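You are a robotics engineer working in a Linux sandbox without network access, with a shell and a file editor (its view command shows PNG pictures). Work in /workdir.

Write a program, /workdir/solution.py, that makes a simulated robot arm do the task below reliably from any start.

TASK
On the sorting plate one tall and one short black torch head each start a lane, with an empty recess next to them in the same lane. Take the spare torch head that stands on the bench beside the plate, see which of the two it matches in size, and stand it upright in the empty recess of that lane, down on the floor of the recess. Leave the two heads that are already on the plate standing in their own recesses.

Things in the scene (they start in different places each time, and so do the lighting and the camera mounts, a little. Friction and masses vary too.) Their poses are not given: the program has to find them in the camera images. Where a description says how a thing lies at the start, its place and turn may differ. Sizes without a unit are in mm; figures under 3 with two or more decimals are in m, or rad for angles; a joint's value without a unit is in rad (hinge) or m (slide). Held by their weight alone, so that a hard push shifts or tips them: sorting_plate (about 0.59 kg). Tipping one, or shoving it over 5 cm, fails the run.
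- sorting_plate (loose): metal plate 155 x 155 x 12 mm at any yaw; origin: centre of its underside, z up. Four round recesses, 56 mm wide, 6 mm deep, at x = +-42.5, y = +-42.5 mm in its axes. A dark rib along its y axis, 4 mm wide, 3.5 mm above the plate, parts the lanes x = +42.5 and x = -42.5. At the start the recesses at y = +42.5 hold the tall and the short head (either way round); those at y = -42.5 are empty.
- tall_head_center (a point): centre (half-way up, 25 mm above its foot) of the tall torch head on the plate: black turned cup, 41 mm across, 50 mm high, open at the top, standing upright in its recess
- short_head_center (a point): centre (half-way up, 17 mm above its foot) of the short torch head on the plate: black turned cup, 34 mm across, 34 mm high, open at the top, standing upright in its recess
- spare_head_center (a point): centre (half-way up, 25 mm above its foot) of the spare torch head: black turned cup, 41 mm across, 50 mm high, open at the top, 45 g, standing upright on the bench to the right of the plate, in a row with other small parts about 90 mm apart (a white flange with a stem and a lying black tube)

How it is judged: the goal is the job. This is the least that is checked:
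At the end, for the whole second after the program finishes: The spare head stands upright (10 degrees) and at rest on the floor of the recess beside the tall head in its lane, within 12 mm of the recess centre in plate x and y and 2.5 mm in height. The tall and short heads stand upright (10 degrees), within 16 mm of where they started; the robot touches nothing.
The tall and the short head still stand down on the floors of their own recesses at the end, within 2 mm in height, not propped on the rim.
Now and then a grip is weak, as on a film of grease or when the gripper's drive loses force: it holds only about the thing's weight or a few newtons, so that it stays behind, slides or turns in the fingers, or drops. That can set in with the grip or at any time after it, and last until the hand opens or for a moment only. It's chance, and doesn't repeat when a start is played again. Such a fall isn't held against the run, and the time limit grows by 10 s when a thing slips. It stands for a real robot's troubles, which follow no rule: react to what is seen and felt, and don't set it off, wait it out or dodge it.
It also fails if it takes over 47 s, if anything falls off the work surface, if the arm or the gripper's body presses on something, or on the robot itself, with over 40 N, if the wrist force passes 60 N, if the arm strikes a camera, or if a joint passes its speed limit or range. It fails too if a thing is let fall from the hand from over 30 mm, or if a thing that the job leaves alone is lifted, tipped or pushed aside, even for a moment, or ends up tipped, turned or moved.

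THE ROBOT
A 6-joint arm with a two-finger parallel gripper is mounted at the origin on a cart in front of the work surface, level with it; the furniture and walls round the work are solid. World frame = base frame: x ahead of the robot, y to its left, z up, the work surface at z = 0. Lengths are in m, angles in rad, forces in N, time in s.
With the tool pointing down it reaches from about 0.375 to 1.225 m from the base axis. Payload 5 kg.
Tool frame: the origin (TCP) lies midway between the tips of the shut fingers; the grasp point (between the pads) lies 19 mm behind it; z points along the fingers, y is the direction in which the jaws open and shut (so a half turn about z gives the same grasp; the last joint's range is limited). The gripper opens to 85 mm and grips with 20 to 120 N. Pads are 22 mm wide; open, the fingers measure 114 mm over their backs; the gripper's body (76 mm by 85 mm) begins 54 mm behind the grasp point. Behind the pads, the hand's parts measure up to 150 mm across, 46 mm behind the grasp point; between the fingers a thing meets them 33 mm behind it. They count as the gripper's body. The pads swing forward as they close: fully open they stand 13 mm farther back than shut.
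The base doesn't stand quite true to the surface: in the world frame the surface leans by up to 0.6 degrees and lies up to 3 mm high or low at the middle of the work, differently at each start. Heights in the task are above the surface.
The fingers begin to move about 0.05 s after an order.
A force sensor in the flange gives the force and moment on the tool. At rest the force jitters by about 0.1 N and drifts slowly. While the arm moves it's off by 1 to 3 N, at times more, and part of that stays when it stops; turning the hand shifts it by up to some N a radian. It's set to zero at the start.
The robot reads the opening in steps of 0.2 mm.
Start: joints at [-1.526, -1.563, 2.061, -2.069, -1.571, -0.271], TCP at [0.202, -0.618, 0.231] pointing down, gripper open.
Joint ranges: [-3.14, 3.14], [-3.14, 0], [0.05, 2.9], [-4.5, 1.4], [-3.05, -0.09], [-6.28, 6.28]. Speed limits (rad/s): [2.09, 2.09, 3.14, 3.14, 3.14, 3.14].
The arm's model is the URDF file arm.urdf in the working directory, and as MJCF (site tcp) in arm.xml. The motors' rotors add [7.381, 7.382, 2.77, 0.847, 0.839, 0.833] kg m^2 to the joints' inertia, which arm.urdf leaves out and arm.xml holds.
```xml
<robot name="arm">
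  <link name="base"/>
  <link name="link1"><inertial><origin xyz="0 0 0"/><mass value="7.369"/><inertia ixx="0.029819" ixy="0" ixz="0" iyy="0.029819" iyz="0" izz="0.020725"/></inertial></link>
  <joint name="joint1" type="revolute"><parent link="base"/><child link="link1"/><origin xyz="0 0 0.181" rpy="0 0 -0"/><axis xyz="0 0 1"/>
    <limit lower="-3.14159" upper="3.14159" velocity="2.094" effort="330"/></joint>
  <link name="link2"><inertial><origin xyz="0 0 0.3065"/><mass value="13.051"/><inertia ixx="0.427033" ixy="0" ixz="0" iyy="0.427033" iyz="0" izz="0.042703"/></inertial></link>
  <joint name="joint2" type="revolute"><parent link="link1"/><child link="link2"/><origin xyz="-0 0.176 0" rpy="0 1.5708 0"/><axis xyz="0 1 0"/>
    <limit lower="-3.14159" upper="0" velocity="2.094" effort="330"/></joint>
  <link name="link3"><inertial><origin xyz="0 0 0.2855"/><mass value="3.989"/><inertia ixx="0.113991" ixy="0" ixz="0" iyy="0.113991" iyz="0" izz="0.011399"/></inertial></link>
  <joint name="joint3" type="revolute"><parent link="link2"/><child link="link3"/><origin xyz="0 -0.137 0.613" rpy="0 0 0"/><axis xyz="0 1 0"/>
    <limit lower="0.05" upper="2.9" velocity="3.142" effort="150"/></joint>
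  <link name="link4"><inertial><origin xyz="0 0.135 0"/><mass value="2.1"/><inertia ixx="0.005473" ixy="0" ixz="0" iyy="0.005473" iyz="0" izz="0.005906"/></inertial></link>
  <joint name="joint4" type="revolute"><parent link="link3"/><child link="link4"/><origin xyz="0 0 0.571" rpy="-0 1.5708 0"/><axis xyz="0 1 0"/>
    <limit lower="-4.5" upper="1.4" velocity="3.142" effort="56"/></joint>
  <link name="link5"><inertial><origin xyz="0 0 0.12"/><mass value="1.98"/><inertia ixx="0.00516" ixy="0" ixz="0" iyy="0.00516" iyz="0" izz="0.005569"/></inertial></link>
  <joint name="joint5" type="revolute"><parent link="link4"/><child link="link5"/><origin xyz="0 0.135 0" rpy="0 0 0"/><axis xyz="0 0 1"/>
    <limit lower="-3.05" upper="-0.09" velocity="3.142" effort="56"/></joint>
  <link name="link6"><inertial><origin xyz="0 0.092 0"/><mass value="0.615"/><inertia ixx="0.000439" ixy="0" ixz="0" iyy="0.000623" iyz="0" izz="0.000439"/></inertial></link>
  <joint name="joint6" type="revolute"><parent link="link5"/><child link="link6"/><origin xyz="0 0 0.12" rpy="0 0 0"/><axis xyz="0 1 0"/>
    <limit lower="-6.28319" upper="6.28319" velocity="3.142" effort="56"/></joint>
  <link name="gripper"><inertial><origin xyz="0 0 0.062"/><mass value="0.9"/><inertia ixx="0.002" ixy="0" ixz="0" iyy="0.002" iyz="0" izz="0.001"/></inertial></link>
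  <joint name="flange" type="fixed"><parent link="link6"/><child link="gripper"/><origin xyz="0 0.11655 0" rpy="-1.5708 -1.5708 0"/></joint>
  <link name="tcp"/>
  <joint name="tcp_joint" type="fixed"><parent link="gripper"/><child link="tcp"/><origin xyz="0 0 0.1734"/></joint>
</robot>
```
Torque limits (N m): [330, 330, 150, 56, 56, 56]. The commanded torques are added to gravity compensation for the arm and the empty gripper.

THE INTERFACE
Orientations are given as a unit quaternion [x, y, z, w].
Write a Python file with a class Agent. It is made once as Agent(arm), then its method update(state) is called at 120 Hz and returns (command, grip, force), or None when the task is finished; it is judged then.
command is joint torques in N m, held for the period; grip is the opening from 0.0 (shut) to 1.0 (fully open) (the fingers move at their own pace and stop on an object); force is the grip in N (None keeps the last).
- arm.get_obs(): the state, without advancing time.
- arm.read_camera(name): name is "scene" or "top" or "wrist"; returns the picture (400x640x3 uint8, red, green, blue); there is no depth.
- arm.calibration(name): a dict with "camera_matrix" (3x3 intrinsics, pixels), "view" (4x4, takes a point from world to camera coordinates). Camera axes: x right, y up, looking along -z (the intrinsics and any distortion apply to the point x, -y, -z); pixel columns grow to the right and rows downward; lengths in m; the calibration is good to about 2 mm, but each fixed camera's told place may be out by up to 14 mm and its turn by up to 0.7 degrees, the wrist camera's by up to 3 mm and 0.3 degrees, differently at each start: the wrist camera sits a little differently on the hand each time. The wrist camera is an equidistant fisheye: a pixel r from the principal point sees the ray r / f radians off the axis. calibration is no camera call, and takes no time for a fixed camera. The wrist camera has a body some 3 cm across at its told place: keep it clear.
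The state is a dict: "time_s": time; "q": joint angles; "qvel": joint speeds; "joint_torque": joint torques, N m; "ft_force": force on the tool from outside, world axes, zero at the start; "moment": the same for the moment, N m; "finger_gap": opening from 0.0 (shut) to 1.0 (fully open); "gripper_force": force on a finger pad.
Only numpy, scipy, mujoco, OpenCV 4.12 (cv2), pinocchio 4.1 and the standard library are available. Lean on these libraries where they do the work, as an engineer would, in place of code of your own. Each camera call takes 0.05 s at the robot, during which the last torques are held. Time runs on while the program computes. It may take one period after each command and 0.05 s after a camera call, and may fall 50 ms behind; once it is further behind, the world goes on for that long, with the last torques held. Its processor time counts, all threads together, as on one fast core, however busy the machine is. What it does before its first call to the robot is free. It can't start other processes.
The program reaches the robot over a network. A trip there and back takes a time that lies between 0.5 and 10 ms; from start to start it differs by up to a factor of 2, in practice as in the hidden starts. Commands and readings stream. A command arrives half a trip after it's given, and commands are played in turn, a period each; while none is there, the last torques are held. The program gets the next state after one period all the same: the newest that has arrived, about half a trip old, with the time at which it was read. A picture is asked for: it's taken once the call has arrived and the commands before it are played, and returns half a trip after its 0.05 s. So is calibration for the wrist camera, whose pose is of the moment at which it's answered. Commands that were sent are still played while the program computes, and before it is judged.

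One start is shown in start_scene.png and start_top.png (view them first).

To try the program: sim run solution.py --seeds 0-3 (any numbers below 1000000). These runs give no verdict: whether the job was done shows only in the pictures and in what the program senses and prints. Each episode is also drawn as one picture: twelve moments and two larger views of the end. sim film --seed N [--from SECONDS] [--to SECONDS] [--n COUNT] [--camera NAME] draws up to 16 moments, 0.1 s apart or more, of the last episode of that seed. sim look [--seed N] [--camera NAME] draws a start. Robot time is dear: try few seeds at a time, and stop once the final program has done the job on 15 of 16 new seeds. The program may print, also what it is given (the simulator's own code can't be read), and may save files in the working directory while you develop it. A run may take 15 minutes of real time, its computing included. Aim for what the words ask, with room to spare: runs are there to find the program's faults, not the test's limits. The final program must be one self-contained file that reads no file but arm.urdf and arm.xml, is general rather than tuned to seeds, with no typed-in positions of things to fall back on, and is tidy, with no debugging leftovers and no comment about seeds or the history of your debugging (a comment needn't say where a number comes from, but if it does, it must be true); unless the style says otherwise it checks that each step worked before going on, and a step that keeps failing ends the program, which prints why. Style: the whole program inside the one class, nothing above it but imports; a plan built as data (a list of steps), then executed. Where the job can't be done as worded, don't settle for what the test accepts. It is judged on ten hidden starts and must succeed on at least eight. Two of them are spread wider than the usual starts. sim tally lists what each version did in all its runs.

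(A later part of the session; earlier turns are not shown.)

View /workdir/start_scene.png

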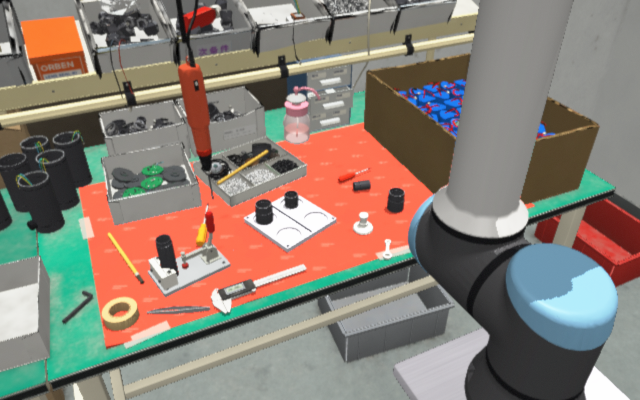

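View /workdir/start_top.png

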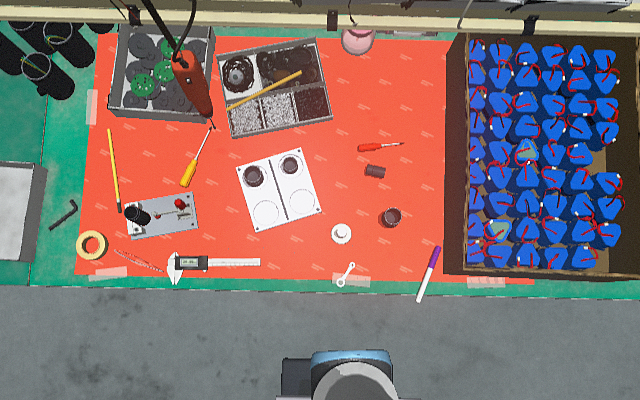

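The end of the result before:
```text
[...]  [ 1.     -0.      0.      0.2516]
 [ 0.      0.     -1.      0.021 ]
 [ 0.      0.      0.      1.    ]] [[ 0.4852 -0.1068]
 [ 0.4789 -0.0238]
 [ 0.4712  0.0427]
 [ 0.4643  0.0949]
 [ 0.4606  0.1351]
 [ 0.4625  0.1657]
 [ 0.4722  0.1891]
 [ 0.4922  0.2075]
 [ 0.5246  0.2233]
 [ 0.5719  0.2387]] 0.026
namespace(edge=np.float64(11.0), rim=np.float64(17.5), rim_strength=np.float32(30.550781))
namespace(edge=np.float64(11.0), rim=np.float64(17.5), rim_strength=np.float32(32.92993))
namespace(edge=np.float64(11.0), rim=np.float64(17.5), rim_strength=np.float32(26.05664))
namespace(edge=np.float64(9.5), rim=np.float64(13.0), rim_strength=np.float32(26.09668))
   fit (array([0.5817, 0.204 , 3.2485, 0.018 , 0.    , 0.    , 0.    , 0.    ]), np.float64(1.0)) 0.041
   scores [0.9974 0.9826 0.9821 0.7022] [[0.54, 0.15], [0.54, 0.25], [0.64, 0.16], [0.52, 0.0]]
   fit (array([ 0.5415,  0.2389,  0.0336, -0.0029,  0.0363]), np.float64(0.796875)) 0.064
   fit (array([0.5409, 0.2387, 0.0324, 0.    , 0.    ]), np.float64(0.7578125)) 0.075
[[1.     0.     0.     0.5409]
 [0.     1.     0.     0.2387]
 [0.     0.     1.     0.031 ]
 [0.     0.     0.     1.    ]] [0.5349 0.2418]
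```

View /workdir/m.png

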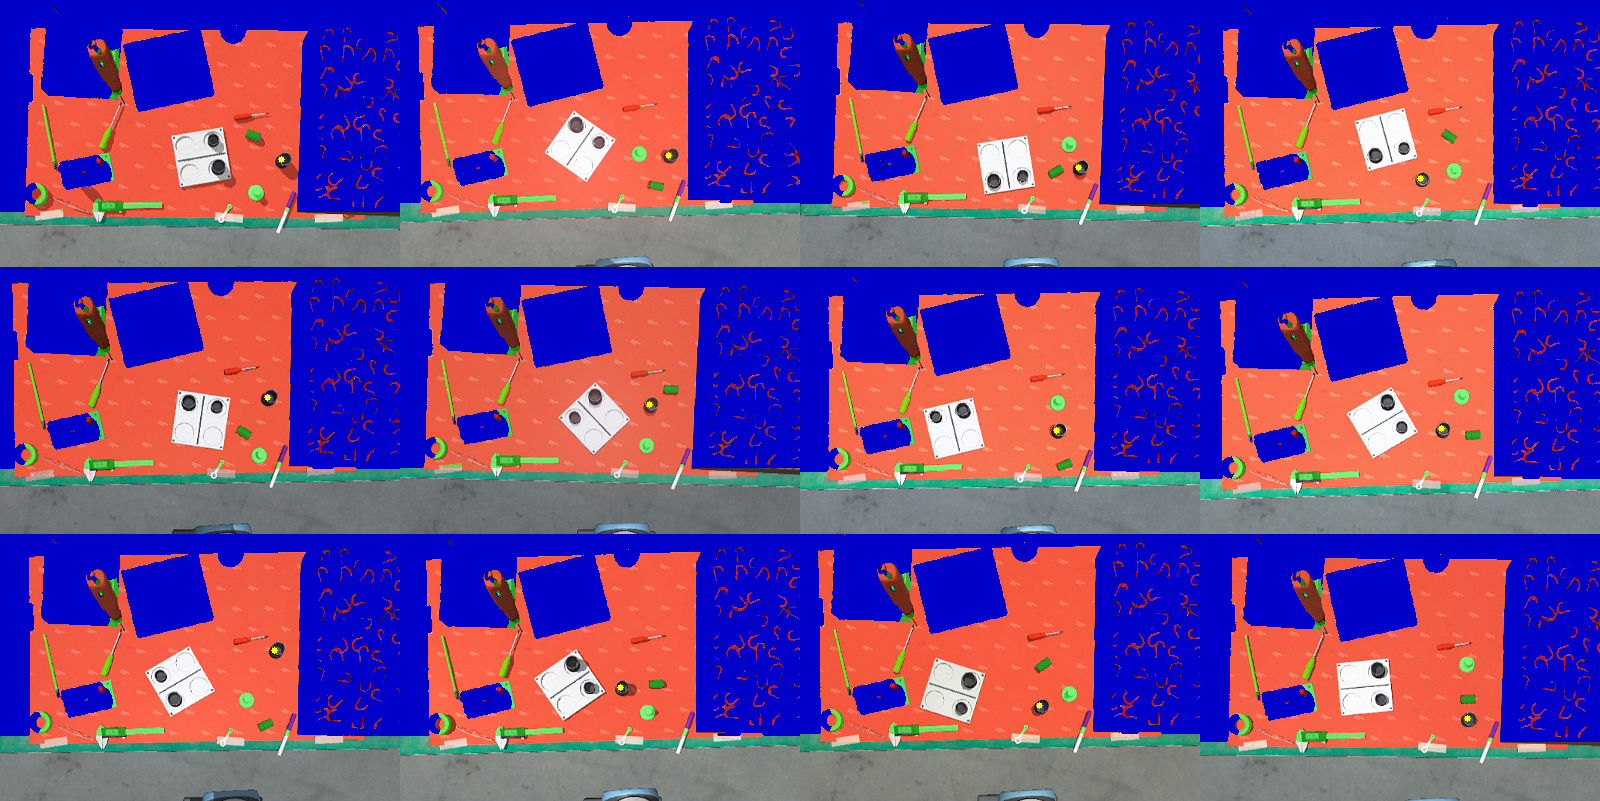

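```bash
cd /workdir; cat solution.py dev/log.py > dev/run.py; sim run dev/run.py --seeds 0-3
```

```text
seed 0: ran (20.66 s, 0.79 s of it while the program computed)
  peaks (forces smoothed over 0.04 s; joint_speed as a share of its limit): {'wrist_N': 9.85, 'joint_speed': 0.7}
  printed:
     spare [ 0.4858 -0.1053  0.025 ] [0. 0. 1.] plate [0.5809 0.2049 3.2483]
    Diameters: spare 41.2 mm, matching head 40.0 mm, other head 33.5 mm
     yaws [165, -120] h 0.026 len 0.46
     touch dz -0.5
     spare [0.6194 0.2526 0.031 ] [0. 0. 1.] plate [0.581  0.2049 3.2471]
    Checked: the spare is upright, 1.2 mm from the recess centre
    Done: the spare head stands in the recess of the matching lane.
     survey 0.0, measur 0.2, locate 5.3, match_ 6.7, plan_t 6.8, grasp 6.9, carry 8.6, seat 13.9, releas 15.5, review 16.7, locate 18.0, check_ 19.2
     Q 1.00 0.94 0.95 0.96(z28 t0.8) 0.97 0.86 1.00 0.98 0.91 0.90(z32 t0.3) 0.90
     marks first [ 2.5  7.5 38.5] min [ 2.  7. 32.] max [ 2.5  7.5 38.5]
     id 4203
seed 1: ran (14.49 s, 0.96 s of it while the program computed)
  peaks (forces smoothed over 0.04 s; joint_speed as a share of its limit): {'wrist_N': 2.34, 'joint_speed': 0.7}
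  printed:
    5.5 s: step 'measure plate' failed: a head does not stand upright where it should
    11.5 s: step 'locate spare' failed: the spare head's outline does not fit the pictures
    13.0 s: step 'measure plate' failed: the path leaves the arm's reach
    13.1 s: step 'measure plate' failed: the path leaves the arm's reach
    13.2 s: step 'measure plate' failed: the path leaves the arm's reach
    Giving up: step 'measure plate' keeps failing: the path leaves the arm's reach
     survey 0.0, measur 0.2, measur 5.5, locate 9.6, measur 11.5, measur 13.0, measur 13.1
     Q 0.74 0.59 1.00 0.88 0.99 0.31(z6 t1.4) 0.31 0.22(z4 t9.7) 0.16(z14 t18.2) 0.20(z14 t9.0) 0.12(z10 t22.7)
     id 4203
seed 2: ran (18.97 s, 0.67 s of it while the program computed)
  peaks (forces smoothed over 0.04 s; joint_speed as a share of its limit): {'wrist_N': 8.91, 'joint_speed': 0.7}
  printed:
     spare [0.5581 0.0185 0.025 ] [0. 0. 1.] plate [0.5737 0.1778 3.7188]
    Diameters: spare 40.0 mm, matching head 39.6 mm, other head 32.8 mm
     yaws [135, 135] h 0.026 len 0.31
     touch dz 1.9
     spare [0.5866 0.2367 0.031 ] [0. 0. 1.] plate [0.5738 0.1777 3.7171]
    Checked: the spare is upright, 0.4 mm from the recess centre
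    Done: the spare head stands in the recess of the matching lane.
     survey 0.0, measur 0.2, locate 5.2, match_ 6.5, plan_t 6.7, grasp 6.7, carry 8.4, seat 12.3, releas 13.7, review 14.9, locate 16.2, check_ 17.6
     Q 1.00 0.94 0.92 0.91(z21 t1.2) 0.92 0.94 0.95 0.91 0.89 0.87(z29 t2.1) 0.77
     marks first [ 0.   0.5 40. ] min [ 0.  0. 40.] max [ 0.   0.5 40. ]
     id 4203
seed 3: ran (26.28 s, 1.85 s of it while the program computed)
  peaks (forces smoothed over 0.04 s; joint_speed as a share of its limit): {'wrist_N': 7.07, 'joint_speed': 0.7}
  printed:
     spare [ 0.6715 -0.1404  0.025 ] [0. 0. 1.] plate [0.5839 0.1522 0.5164]
    Diameters: spare 40.5 mm, matching head 39.8 mm, other head 33.0 mm
     yaws [105, 120] h 0.026 len 0.26
     touch dz 0.0
    17.3 s: step 'locate spare again' failed: the spare head's outline does not fit the pictures
    19.8 s: step 'locate spare again' failed: the spare head's outline does not fit the pictures
    22.2 s: step 'locate spare again' failed: the spare head's outline does not fit the pictures
    24.7 s: step 'locate spare again' failed: the spare head's outline does not fit the pictures
    Giving up: step 'locate spare again' keeps failing: the spare head's outline does not fit the pictures
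     survey 0.0, measur 0.2, locate 5.2, match_ 6.6, plan_t 6.8, grasp 6.8, carry 8.6, seat 12.0, releas 13.6, review 14.8, locate 16.1, review 17.3, locate 18.6, review 19.8, locate 21.0, review 22.2, locate 23.6
     Q 0.99 0.93 0.95 0.97(z24 t1.3) 0.96 0.99 1.00 0.95 0.92 0.42(z30 t36.3) 0.27(z21 t20.6) 0.38(z17 t45.3) 0.38(z21 t29.4) 0.45(z23 t22.4) 1.00 0.94 0.94 0.49(z27 t27.4) 0.26(z28 t20.4) 0.40(z20 t47.5) 0.40(z24 t23.2) 0.45(z45 t13.3) 1.00 0.92 0.94 0.48(z30 t31.8) 0.27(z36 t11.7) 0.38(z17 t45.9) 0.42(z22 t34.3) 0.45(z15 t34.4) 1.00 0.92 0.94 0.50(z28 t27.2) 0.28(z39 t26.2) 0.43(z17 t46.3) 0.41(z24 t22.8) 0.30(z35 t8.1)
     marks first [-1.   0.5 40. ] min [-1.5  0.5 35.9] max [-0.5  1.  40. ]
     id 4203
seed 0 drawn, picture: /workdir/pics/film_6_0.png
seed 1 drawn, picture: /workdir/pics/film_6_1.png
seed 2 drawn, picture: /workdir/pics/film_6_2.png
seed 3 drawn, picture: /workdir/pics/film_6_3.png
4 run
```

```bash
cd /workdir; mv log_4203.pkl log_s3.pkl; cat > dev/show.py <<'E'
import sys,pickle,cv2,numpy as np
cal,L,P,M=pickle.load(open(f'log_{sys.argv[1]}.pkl','rb'))
a,b=float(sys.argv[2]),float(sys.argv[3]);P=[p for p in P if a<=p[0]<=b and (len(sys.argv)>4 or p[1] not in('carry','seat'))]
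if len(P)>9:P=[P[i] for i in np.linspace(0,len(P)-1,9).round().astype(int)]
I=[cv2.putText(p[4][...,::-1].copy(),'%.2f %s'%p[:2],(5,20),0,.7,(0,255,255),2) for p in P]
while len(I)%3:I.append(I[0]*0)
cv2.imwrite('m.png',np.vstack([np.hstack(I[i:i+3]) for i in range(0,len(I),3)]))
E
python3 dev/show.py s3 0 17
```

View /workdir/m.png

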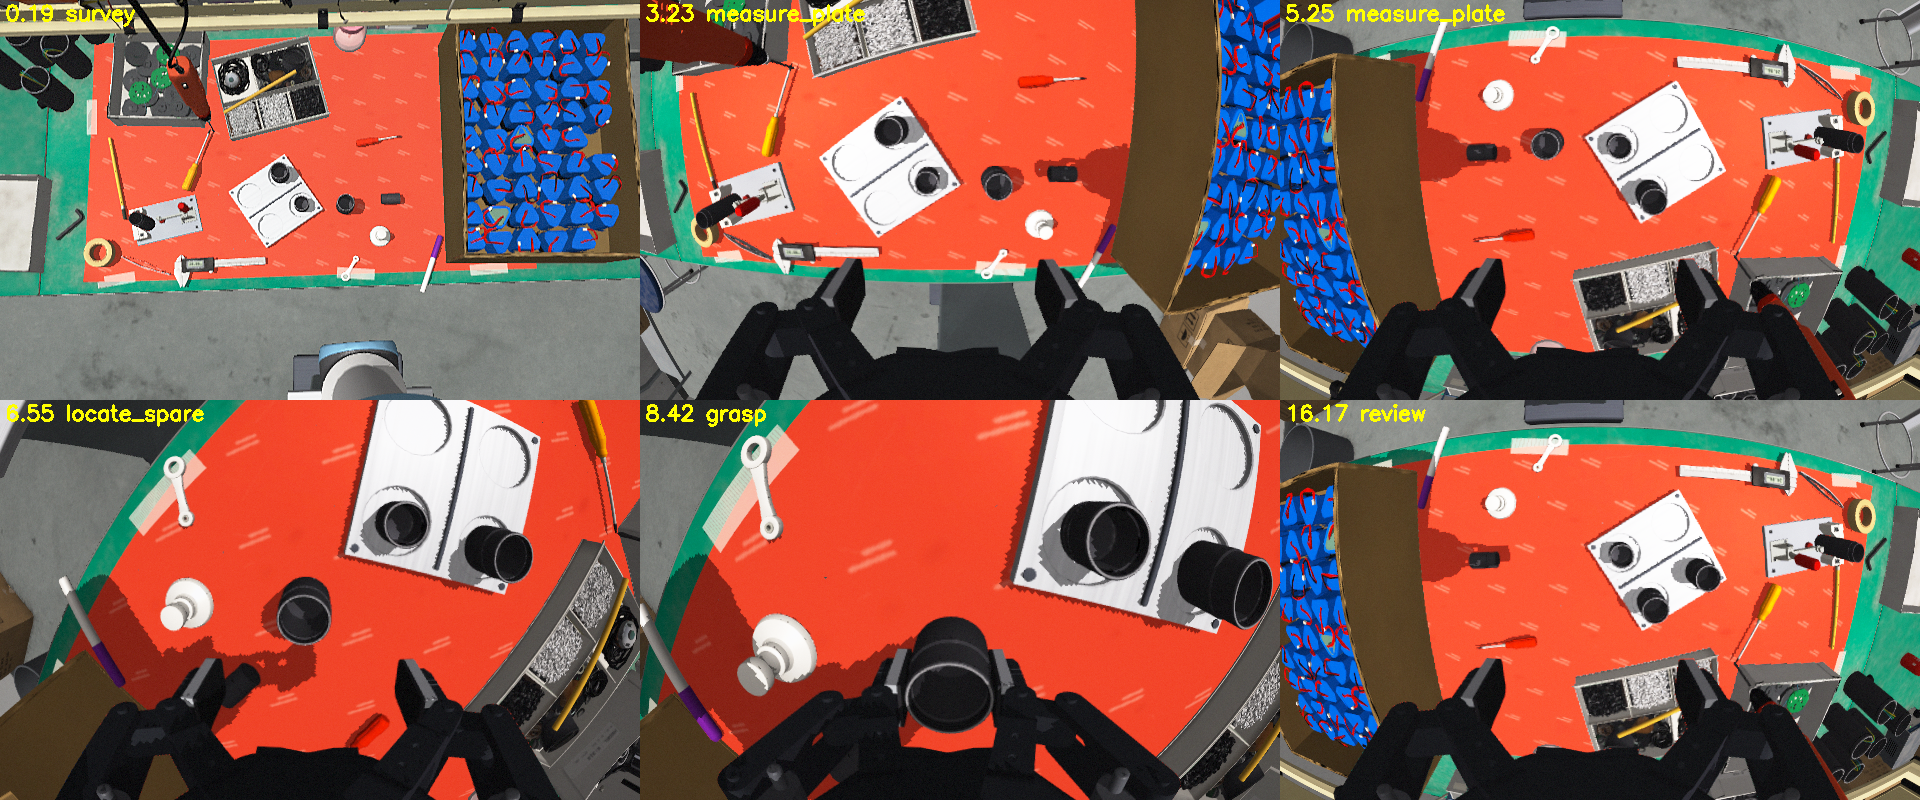

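```bash
cd /workdir; mv log_s3.pkl log_s2.pkl; PYTHONPATH=dev python3 - <<'E'
from ed import *
edit(
(between('    def edges_near','        lines = points[:, None]'),'''    def outline_points(self, outline):
        """Points spread round an outline, and the outward normals there."""
        centre, normals, distances = outline
        rays = self.circle(64)
        lengths = distances / np.maximum(rays @ normals.T, 1e-9)
        return centre + rays * lengths.min(1)[:, None], normals[lengths.argmin(1)]

    def best_shift(self, body, guess, features):
        """The shift of a guess across the bench that gives most contrast along its outline."""
        steps = np.arange(-0.03, 0.031, 0.002)
        shifts = np.array(list(product(steps, steps)))
        along = np.eye(2, len(guess))
        contrast = np.zeros(len(shifts))
        for view, feature in zip(self.views, features):
            outline = self.outline(view, body(guess, view))
            flow = [(self.outline(view, body(guess + 0.01 * axis, view))[0] - outline[0]) / 0.01 for axis in along]
            points, outward = self.outline_points(outline)
            points = points + (shifts @ flow)[:, None]
            rise = self.sample(feature, points + 3 * outward) - self.sample(feature, points - 3 * outward)
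            contrast += rise.clip(-0.7, 0.7).mean(1)
        return shifts[contrast.argmax()] @ along

    def edges_near(self, outline, feature, reach):
        """Points of steepest outward rise of `feature` near an outline, and their steepness."""
        points, outward = self.outline_points(outline)
'''),
('''        guess, spread = np.array(guess, float), np.array(spread)
''','''        guess = np.array(guess, float)
        guess += self.best_shift(body, guess, features)
'''),
('Returns the parameters and the share of the outline that lies on an edge.','The parameters begin with x and y. Returns them and the share of the outline on an edge.'),
('for reach in (10, 5, 3):','for reach in (7, 5, 3):'),
(between('        self.views = []\n        yield from self.rise','        self.fit_plate(calibrate=True)'),'''        yield from self.rise(self.SURVEY_HEIGHT - 0.03)
        overhead = self.survey_pose()
        yield from self.move(overhead, self.TRAVEL_SPEED)
        self.views = [(yield from self.look("wrist"))]
        half_turn = 3.1 if self.q_ref[5] < -np.pi / 2 else -3.1
        yield from self.move(overhead @ self.pose(0, [0, 0, half_turn]), self.TRAVEL_SPEED)
        self.views.append((yield from self.look("wrist")))
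'''),
('''        yaw = 0.0 if self.hand_pose(self.q_ref)[0, 0] > 0 else np.pi
        yield from self.move(self.survey_pose(yaw),''','''        yield from self.move(self.survey_pose(),'''),
(between('    def survey_pose','    def head_rings'),'''    def survey_pose(self):
        """Above the plate's right side, with the wide side of the picture along the bench."""
        position = [self.plate[0], self.plate[1] - 0.10, self.SURVEY_HEIGHT]
        options = self.reachable([self.pointing_down(position, yaw) for yaw in self.angles(2)], self.q_ref)
        return min(options, key=lambda option: abs(option[1][5] - self.q_ref[5]))[0]

'''),
(between('    def roomiest','    def grasps'),'''    def reachable(self, poses, q_from):
        """The hand poses that the arm can reach, each with its joint angles."""
        options = [(pose, q) for pose in poses if (q := self.solve_joints(pose, q_from)) is not None]
        self.require(options, "the place is out of reach")
        return options

    def roomiest(self, poses, q_from):
        """The hand pose with most room round it and least turning and winding up, and its joints."""
        def cost(option):
            q = option[1]
            return self.crowding(q) + 0.1 * np.abs(q - q_from).max() + 0.2 * max(abs(q[5]) - 4.0, 0)

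        return min(self.reachable(poses, q_from), key=cost)

'''),
)
E
sed -i "s/s.id='%d'%(s.cal\['top'\]\[0\]\[0,0\]\*1000%100000)/s.id='%d'%(s.cal['top'][1][0,3]*1e7%100000)/" dev/log.py
cat > dev/stress.py <<'E'
import sys,pickle,numpy as np
sys.path.insert(0,'.')
from solution import Agent
from types import SimpleNamespace as NS
np.set_printoptions(precision=4,suppress=True,linewidth=200)
d=pickle.load(open('p0.pkl','rb'))
class Arm:
    def get_obs(s):return d['obs']
    def calibration(s,n):return d[n][1]
def load(n):
    cal,L,P,M=pickle.load(open(f'log_{n}.pkl','rb'));a=Agent(Arm())
    for k in cal:a.cameras[k].mount=cal[k][1].copy()
    V=[NS(t=p[0],step=p[1],camera=a.cameras[p[2]],carrier=p[3],image=p[4].astype(np.float32)) for p in P]
    a.plate=a.find_plate(V[0]);a.views=V[1:3];a.fit_plate(True);a.lane_heads=[a.fit_lane_head(l) for l in(-1,1)]
    return a,V,cal
if __name__=='__main__':
  r=np.random.default_rng(0)
  for n in sys.argv[1:]:
    a,V,cal=load(n);p=a.plate.copy();E=[]
    for i in range(10):
        a.cameras['wrist'].mount=cal['wrist'][1].copy();a.plate=p+r.uniform(-1,1,3)*[.035,.035,.08];a.fit_plate(True);E.append(a.plate-p)
    o=[abs(np.array(E)).max(0)]
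    for k,v in enumerate(V):
        if v.step=='locate_spare':
            a.views=V[k-2 if k==3 else k-1:k+1];a.spare=g=a.find_spare(V[k-1]);s=a.fit_spare();E=[]
            for i in range(8):
                a.spare=s.copy();a.spare[:2,3]+=r.uniform(-.015,.015,2);t=a.fit_spare();E.append([*(t-s)[:2,3],1-t[2,2]])
            o+=[(g-s)[:2,3],abs(np.array(E)).max(0)]
    print(n,*o)
E
python3 dev/stress.py s2 && cat solution.py dev/log.py > dev/run.py && sim run dev/run.py --seeds 1,3,6,9
```

```text
s2 [0.     0.     0.0003] [0.0039 0.0035] [0. 0. 0.] [0.0054 0.0073] [0. 0. 0.]
seed 1: ran (20.08 s, 0.67 s of it while the program computed)
  peaks (forces smoothed over 0.04 s; joint_speed as a share of its limit): {'wrist_N': 8.78, 'joint_speed': 0.7}
  printed:
     spare [ 0.4952 -0.049   0.025 ] [0. 0. 1.] plate [0.547  0.2157 2.8193]
    Diameters: spare 40.8 mm, matching head 40.3 mm, other head 34.2 mm
     yaws [120, -150] h 0.075 len 0.31
     touch dz -0.5
     spare [0.6006 0.2414 0.031 ] [0. 0. 1.] plate [0.547  0.2159 2.8208]
    Checked: the spare is upright, 1.5 mm from the recess centre
    Done: the spare head stands in the recess of the matching lane.
     survey 0.0, measur 0.2, locate 5.3, match_ 6.7, plan_t 6.8, grasp 6.8, carry 8.7, seat 13.0, releas 15.2, review 16.4, locate 17.5, check_ 18.7
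     Q 1.00 0.87 1.00 1.00(z24 t0.6) 1.00 1.00 0.97 0.95 0.88 0.89(z34 t1.6) 0.88
     marks first [ 0.5  5.  38.3] min [ 0.   4.5 36.3] max [ 2.   5.  38.8]
     id 53661
seed 3: ran (18.69 s, 0.7 s of it while the program computed)
  peaks (forces smoothed over 0.04 s; joint_speed as a share of its limit): {'wrist_N': 7.29, 'joint_speed': 0.7}
  printed:
     spare [ 0.6715 -0.1404  0.025 ] [0. 0. 1.] plate [0.5839 0.1521 0.5169]
    Diameters: spare 40.5 mm, matching head 39.7 mm, other head 33.0 mm
     yaws [105, 120] h 0.026 len 0.26
     touch dz -0.0
     spare [0.5687 0.0943 0.031 ] [0. 0. 1.] plate [0.5839 0.1522 0.5147]
    Checked: the spare is upright, 0.9 mm from the recess centre
    Done: the spare head stands in the recess of the matching lane.
     survey 0.0, measur 0.2, locate 5.1, match_ 6.6, plan_t 6.7, grasp 6.7, carry 8.6, seat 11.9, releas 13.5, review 14.7, locate 16.0, check_ 17.2
     Q 1.00 0.91 0.95 0.97(z24 t1.4) 0.93 0.98 1.00 0.91 0.92 0.91(z26 t2.0) 0.83
     marks first [-1.   0.5 40. ] min [-1.   0.5 35.9] max [-0.5  1.5 40. ]
     id 82826
seed 6: ran (16.46 s, 0.6 s of it while the program computed)
  peaks (forces smoothed over 0.04 s; joint_speed as a share of its limit): {'wrist_N': 7.06, 'joint_speed': 0.7}
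  printed:
     spare [ 0.6093 -0.0744  0.025 ] [0. 0. 1.] plate [0.566  0.0978 5.4965]
    Diameters: spare 40.4 mm, matching head 39.9 mm, other head 33.1 mm
     yaws [150, 180] h 0.026 len 0.12
     touch dz 0.8
     spare [0.5651 0.0377 0.031 ] [0. 0. 1.] plate [0.5659 0.0977 5.496 ]
    Checked: the spare is upright, 0.8 mm from the recess centre
    Done: the spare head stands in the recess of the matching lane.
     survey 0.0, measur 0.2, locate 5.0, match_ 6.2, plan_t 6.3, grasp 6.3, carry 8.1, seat 10.2, releas 11.7, review 12.9, locate 13.9, check_ 15.1
     Q 0.98 0.95 0.91 0.95(z21 t0.5) 0.96 0.94 0.97 0.97 0.89 0.88(z34 t2.2) 0.84
     marks first [ 0.  4. 40.] min [-0.5  4.  40. ] max [ 0.   4.5 40. ]
     id 90663
seed 9: ran (14.32 s, 0.94 s of it while the program computed)
  peaks (forces smoothed over 0.04 s; joint_speed as a share of its limit): {'wrist_N': 2.35, 'joint_speed': 0.7}
  printed:
    5.0 s: step 'measure plate' failed: the spare head is not in sight
    7.7 s: step 'measure plate' failed: the spare head is not in sight
    10.2 s: step 'measure plate' failed: the spare head is not in sight
    12.8 s: step 'measure plate' failed: the spare head is not in sight
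    Giving up: step 'measure plate' keeps failing: the spare head is not in sight
     survey 0.0, measur 0.2, measur 5.0, measur 7.7, measur 10.2
     Q 0.98 0.91 0.93 0.99 0.95 0.89 0.98 0.95 0.88 0.99 0.93 0.89
     id 68925
seed 1 drawn, picture: /workdir/pics/film_10_1.png
seed 3 drawn, picture: /workdir/pics/film_10_3.png
seed 6 drawn, picture: /workdir/pics/film_10_6.png
seed 9 drawn, picture: /workdir/pics/film_10_9.png
4 run
```

```bash
cd /workdir; python3 - <<'E'
import pickle,cv2,numpy as np
I=[]
for n,ks in (('68925',(0,1,2)),('82826',(3,-2,-1)),('53661',(1,4,-1))):
    P=pickle.load(open(f'log_{n}.pkl','rb'))[2];I.append(np.hstack([P[k][4][...,::-1] for k in ks]))
cv2.imwrite('m.png',np.vstack(I))
E
```

View /workdir/m.png

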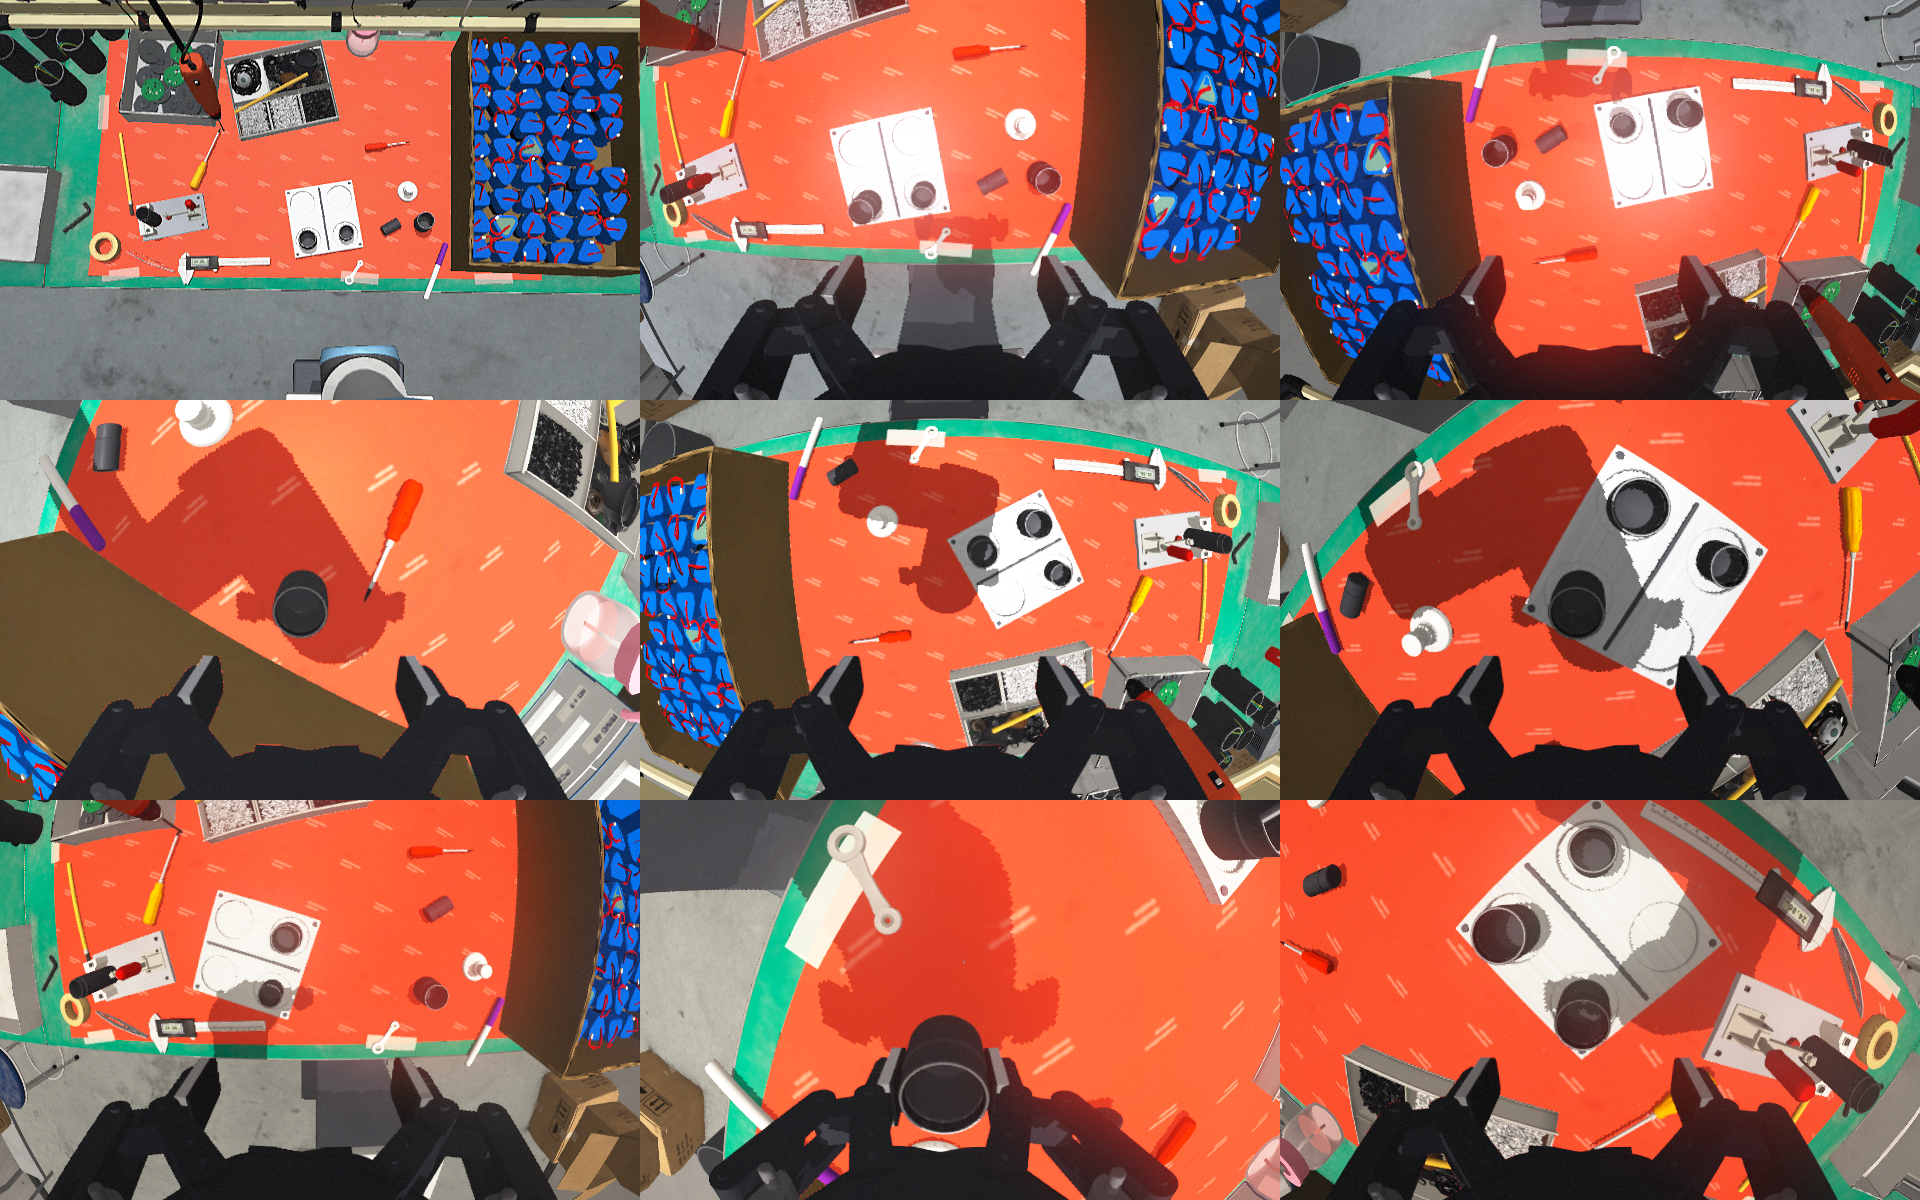

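```bash
cd /workdir; PYTHONPATH=dev python3 - <<'E'
from ed import *
edit(
(between('    def find_heads','    def find_spare'),'''    def find_heads(self, view):
        """Places of dark blobs as wide as the spare, on the mat or the plate, the clearest first.

        A blob scores by the range of thresholds over which it stands out, whatever the glare.
        """
        bench = self.bench_map(view, self.size[1] / 2)
        lightness = cv2.morphologyEx(self.lightness(bench), cv2.MORPH_OPEN, self.disc(0.003))
        core = self.disc(0.45 * self.size[0])
        ring = self.disc(0.046) - self.disc(0.038, 0.046)

        def share(mask, kernel):
            return cv2.filter2D(mask.astype(np.float32), -1, kernel / kernel.sum())

        elsewhere = share(~self.is_mat(bench) & (self.plate_distance(self.grid) > 0.005), ring)
        score = np.zeros(lightness.shape)
        for level in np.arange(4.4, 6.2, 0.15):
            dark = lightness < level
            score += (share(dark, core) ** 3 - 0.5 * share(dark, ring) - 0.7 * elsewhere - 0.65).clip(0)
        score = cv2.blur(score, (3, 3))
        peaks = (score == ndimage.maximum_filter(score, 15)) & (score > 0.1)
        return self.grid[peaks][np.argsort(-score[peaks])]

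'''),
('''    @classmethod
    def lightness''','''    @classmethod
    def is_mat(cls, image):
        """Glare pales the mat and reddens dark things, so dark pixels must be redder to count."""
        return cls.redness(image) > np.where(image[..., 0] > 170, 0.2, 0.4)

    @classmethod
    def lightness'''),
('mat = self.redness(self.bench_map(view, self.PLATE_TOP)) > self.MAT_REDNESS','mat = self.is_mat(self.bench_map(view, self.PLATE_TOP))'),
('    MAT_REDNESS = 0.3\n',''),
(between('                          near["bulky"][0]','            return line, self.HIGH'),'''                          near["bulky"][0] - 0.09])
        least, at_ends = rooms.min(-1), rooms[..., [0, -1]].min(-1)
        shortfall = (np.minimum(0.015, at_ends) - least).clip(0).max(0)
        blocked = (least < np.minimum(0.005, at_ends - 0.002)).any(0)
        length = np.linalg.norm(np.diff(routes, axis=1), axis=-1).sum(1)
        best = np.argmin(length + 30 * shortfall + 0.1 * np.abs(bends).sum((1, 2, 3)) + 10 * blocked)
        if blocked[best] or self.spare[2, 2] < 0.9:
'''),
('np.linspace(-0.18, 0.18, 7)','np.linspace(-0.2, 0.2, 9)'),
)
E
for s in 12 13 14 15 16 17 18 19 20 21 22 23 24 25 26 27; do sim look --seed $s --camera top >/dev/null; done
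cat > dev/det.py <<'E'
src=open('dev/stress.py').read().split("if __name__")[0].replace('from solution import Agent',"exec(open('solution.py').read().replace('        return self.grid[peaks]','        self.sc=np.sort(score[peaks])[::-1];return self.grid[peaks]'))")
exec(src)
import glob
def glare(im,k):
    l=(im/255)**2.2;v=cv2.GaussianBlur(l*(l.max(-1,keepdims=True)>.8),(0,0),35);return (255*np.clip(l+k*v,0,1)**(1/2.2)).astype(np.float32)
for f in sorted(glob.glob('log_*.pkl')):
    a,V,cal=load(f[4:-4]);o=[]
    for v in V:
        if v.step in('measure_plate','review'):
            H=a.find_heads(v);o.append([(*x.round(2).tolist(),round(float(s),2)) for x,s in zip(H,a.sc) if all(np.linalg.norm(x-h.xy)>.028 for h in a.lane_heads)])
    print(f,*o[:4])
a=Agent(Arm());ims=[]
for i in [*range(1,13),*range(15,31)]:
    o=[]
    for k in(0,.2):
        v=NS(camera=a.cameras['top'],carrier=np.eye(4),image=glare(cv2.imread(f'pics/look_{i}.png')[...,::-1].astype(np.float32),k))
        a.plate=a.find_plate(v);H=a.find_heads(v);o.append([(*x.round(2).tolist(),round(float(s),2)) for x,s in zip(H,a.sc) if x[1]<a.plate[1] and a.plate_distance(x)>.01])
        if i>14 and o[-1] and k==i%2*.2:
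            a.spare=a.pose([*o[-1][0][:2],0]);c=a.map_clutter(v);m=a.bench_map(v,.012)[...,::-1].astype(np.uint8).copy();m[c.small==0]=m[c.small==0]//2+np.uint8([0,120,0]);m[c.bulky==0]=(200,0,0);ims.append(m[::-1,::-1])
    print(i,*o)
cv2.imwrite('m.png',np.vstack([np.hstack(ims[i:i+4]) for i in range(0,16,4)]))
E
python3 dev/det.py
```

View /workdir/m.png

```text
log_53661.pkl [(0.54, -0.12, 1.01), (0.49, -0.05, 0.95), (0.62, 0.25, 0.4), (0.52, 0.28, 0.34)] [(0.5, -0.05, 1.79), (0.53, -0.12, 0.99), (0.61, 0.25, 0.39), (0.51, 0.28, 0.34)] [(0.53, -0.12, 0.98), (0.61, 0.25, 0.97), (0.51, 0.28, 0.37)]
log_68925.pkl [(0.53, -0.15, 0.96), (0.6, -0.1, 0.9), (0.58, 0.14, 0.33), (0.6, 0.03, 0.32)] [(0.53, -0.15, 1.09), (0.6, -0.1, 0.95), (0.6, 0.04, 0.39), (0.58, 0.14, 0.35)] [(0.53, -0.15, 1.12), (0.6, -0.1, 0.94), (0.6, 0.04, 0.39), (0.58, 0.14, 0.34)] [(0.53, -0.15, 0.95), (0.6, -0.11, 0.87), (0.58, 0.14, 0.34), (0.6, 0.04, 0.3)]
log_82826.pkl [(0.67, -0.14, 2.07), (0.57, 0.07, 0.85), (0.53, -0.04, 0.5), (0.66, 0.13, 0.37), (0.49, 0.08, 0.13), (0.65, 0.03, 0.11)] [(0.67, -0.14, 2.55), (0.56, 0.07, 0.81), (0.53, -0.04, 0.49), (0.66, 0.13, 0.38), (0.64, 0.03, 0.24), (0.46, -0.1, 0.16), (0.48, 0.08, 0.15)] [(0.57, 0.09, 0.99), (0.52, -0.04, 0.5), (0.66, 0.13, 0.38), (0.64, 0.04, 0.24), (0.46, -0.09, 0.14)]
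log_90663.pkl [(0.61, -0.07, 2.25), (0.5, -0.06, 1.05), (0.49, 0.09, 0.4), (0.57, 0.02, 0.39)] [(0.61, -0.07, 2.49), (0.49, -0.06, 1.02), (0.49, 0.09, 0.41), (0.56, 0.02, 0.37)] [(0.57, 0.04, 1.45), (0.49, -0.06, 1.02), (0.49, 0.09, 0.4)]
log_s2.pkl [(0.56, 0.02, 2.75), (0.49, -0.05, 1.0), (0.59, 0.25, 0.4), (0.5, 0.19, 0.4), (0.58, -0.09, 0.13), (0.58, -0.09, 0.13)] [(0.56, 0.02, 2.55), (0.49, -0.05, 0.99), (0.5, 0.19, 0.39), (0.59, 0.25, 0.37), (0.63, 0.36, 0.21), (0.57, -0.12, 0.12)] [(0.59, 0.24, 2.58), (0.49, -0.05, 0.97), (0.5, 0.19, 0.4), (0.63, 0.36, 0.24), (0.56, -0.07, 0.14), (0.56, -0.13, 0.1)]
1 [(0.49, -0.11, 2.74), (0.66, -0.1, 1.05)] [(0.49, -0.11, 1.57), (0.66, -0.1, 1.04)]
2 [(0.53, -0.03, 2.59), (0.57, -0.11, 1.04)] [(0.53, -0.03, 1.48), (0.57, -0.11, 1.03)]
3 [(0.58, 0.03, 2.45), (0.51, -0.04, 1.04)] [(0.59, 0.03, 1.39), (0.51, -0.04, 1.02)]
4 [(0.7, -0.13, 2.59), (0.55, -0.04, 1.01)] [(0.7, -0.13, 1.57), (0.55, -0.04, 0.94)]
5 [(0.56, -0.03, 2.36), (0.66, -0.08, 1.05)] [(0.56, -0.03, 1.46), (0.66, -0.08, 1.03)]
6 [(0.56, -0.08, 2.25), (0.64, -0.07, 1.0)] [(0.56, -0.08, 1.43), (0.64, -0.07, 0.96)]
7 [(0.63, -0.05, 2.11), (0.51, -0.04, 1.03), (0.68, -0.11, 0.14)] [(0.63, -0.05, 1.27), (0.51, -0.04, 1.02)]
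8 [(0.65, -0.11, 2.95), (0.48, -0.08, 1.04)] [(0.65, -0.11, 1.79), (0.48, -0.08, 1.05)]
9 [(0.51, 0.03, 1.85), (0.54, -0.06, 1.01)] [(0.51, 0.03, 1.27), (0.54, -0.06, 1.0)]
10 [(0.54, -0.14, 2.34), (0.61, -0.11, 1.01)] [(0.54, -0.14, 1.69), (0.61, -0.11, 1.01)]
11 [(0.58, -0.11, 1.94), (0.59, -0.02, 1.03)] [(0.58, -0.11, 1.21), (0.59, -0.02, 0.96)]
12 [(0.57, -0.15, 2.98), (0.47, -0.07, 0.99), (0.63, -0.06, 0.36)] [(0.57, -0.15, 1.7), (0.47, -0.07, 0.99), (0.63, -0.06, 0.19)]
15 [(0.53, -0.02, 2.16), (0.52, -0.1, 0.98)] [(0.53, -0.02, 1.32), (0.52, -0.1, 0.96)]
16 [(0.52, -0.08, 1.84), (0.6, -0.03, 1.05)] [(0.52, -0.08, 1.24), (0.6, -0.03, 1.04)]
17 [(0.56, 0.01, 2.42), (0.54, -0.09, 1.03)] [(0.56, 0.0, 1.49), (0.54, -0.09, 1.01)]
18 [(0.55, -0.15, 1.68), (0.64, -0.05, 1.04)] [(0.55, -0.15, 1.14), (0.64, -0.05, 1.03)]
19 [(0.54, -0.03, 2.17), (0.48, -0.06, 1.01)] [(0.54, -0.03, 1.36), (0.48, -0.06, 0.99)]
20 [(0.68, -0.14, 2.28), (0.51, -0.06, 1.05)] [(0.68, -0.14, 1.34), (0.51, -0.06, 1.05)]
21 [(0.65, -0.04, 2.61), (0.49, -0.07, 1.04)] [(0.65, -0.04, 1.41), (0.49, -0.07, 1.02)]
22 [(0.63, -0.05, 2.46), (0.69, -0.12, 1.03)] [(0.63, -0.05, 1.53), (0.69, -0.12, 1.02)]
23 [(0.67, -0.07, 0.95), (0.51, -0.04, 0.46), (0.47, -0.09, 0.39)] [(0.67, -0.07, 0.98), (0.47, -0.09, 0.37), (0.51, -0.04, 0.33)]
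24 [(0.63, -0.04, 1.77), (0.54, -0.08, 1.04)] [(0.63, -0.05, 1.16), (0.54, -0.08, 1.02)]
25 [(0.54, -0.05, 2.11), (0.44, -0.07, 0.47)] [(0.54, -0.05, 1.3), (0.44, -0.07, 0.45)]
26 [(0.54, 0.03, 2.6), (0.64, -0.07, 0.99), (0.53, -0.08, 0.53)] [(0.54, 0.03, 1.75), (0.64, -0.07, 0.99), (0.53, -0.08, 0.53)]
27 [(0.55, -0.05, 1.77), (0.64, -0.06, 1.05), (0.59, 0.07, 0.14)] [(0.55, -0.05, 1.23), (0.64, -0.06, 1.05)]
28 [(0.57, 0.0, 1.62), (0.57, -0.09, 1.0), (0.49, -0.08, 0.3)] [(0.57, 0.0, 1.08), (0.57, -0.09, 1.0), (0.49, -0.08, 0.31)]
29 [(0.5, -0.08, 1.97), (0.64, -0.07, 1.04)] [(0.5, -0.08, 1.36), (0.64, -0.07, 1.01)]
30 [(0.67, -0.01, 2.61), (0.49, -0.04, 1.03)] [(0.67, -0.01, 1.46), (0.49, -0.04, 1.01)]
```

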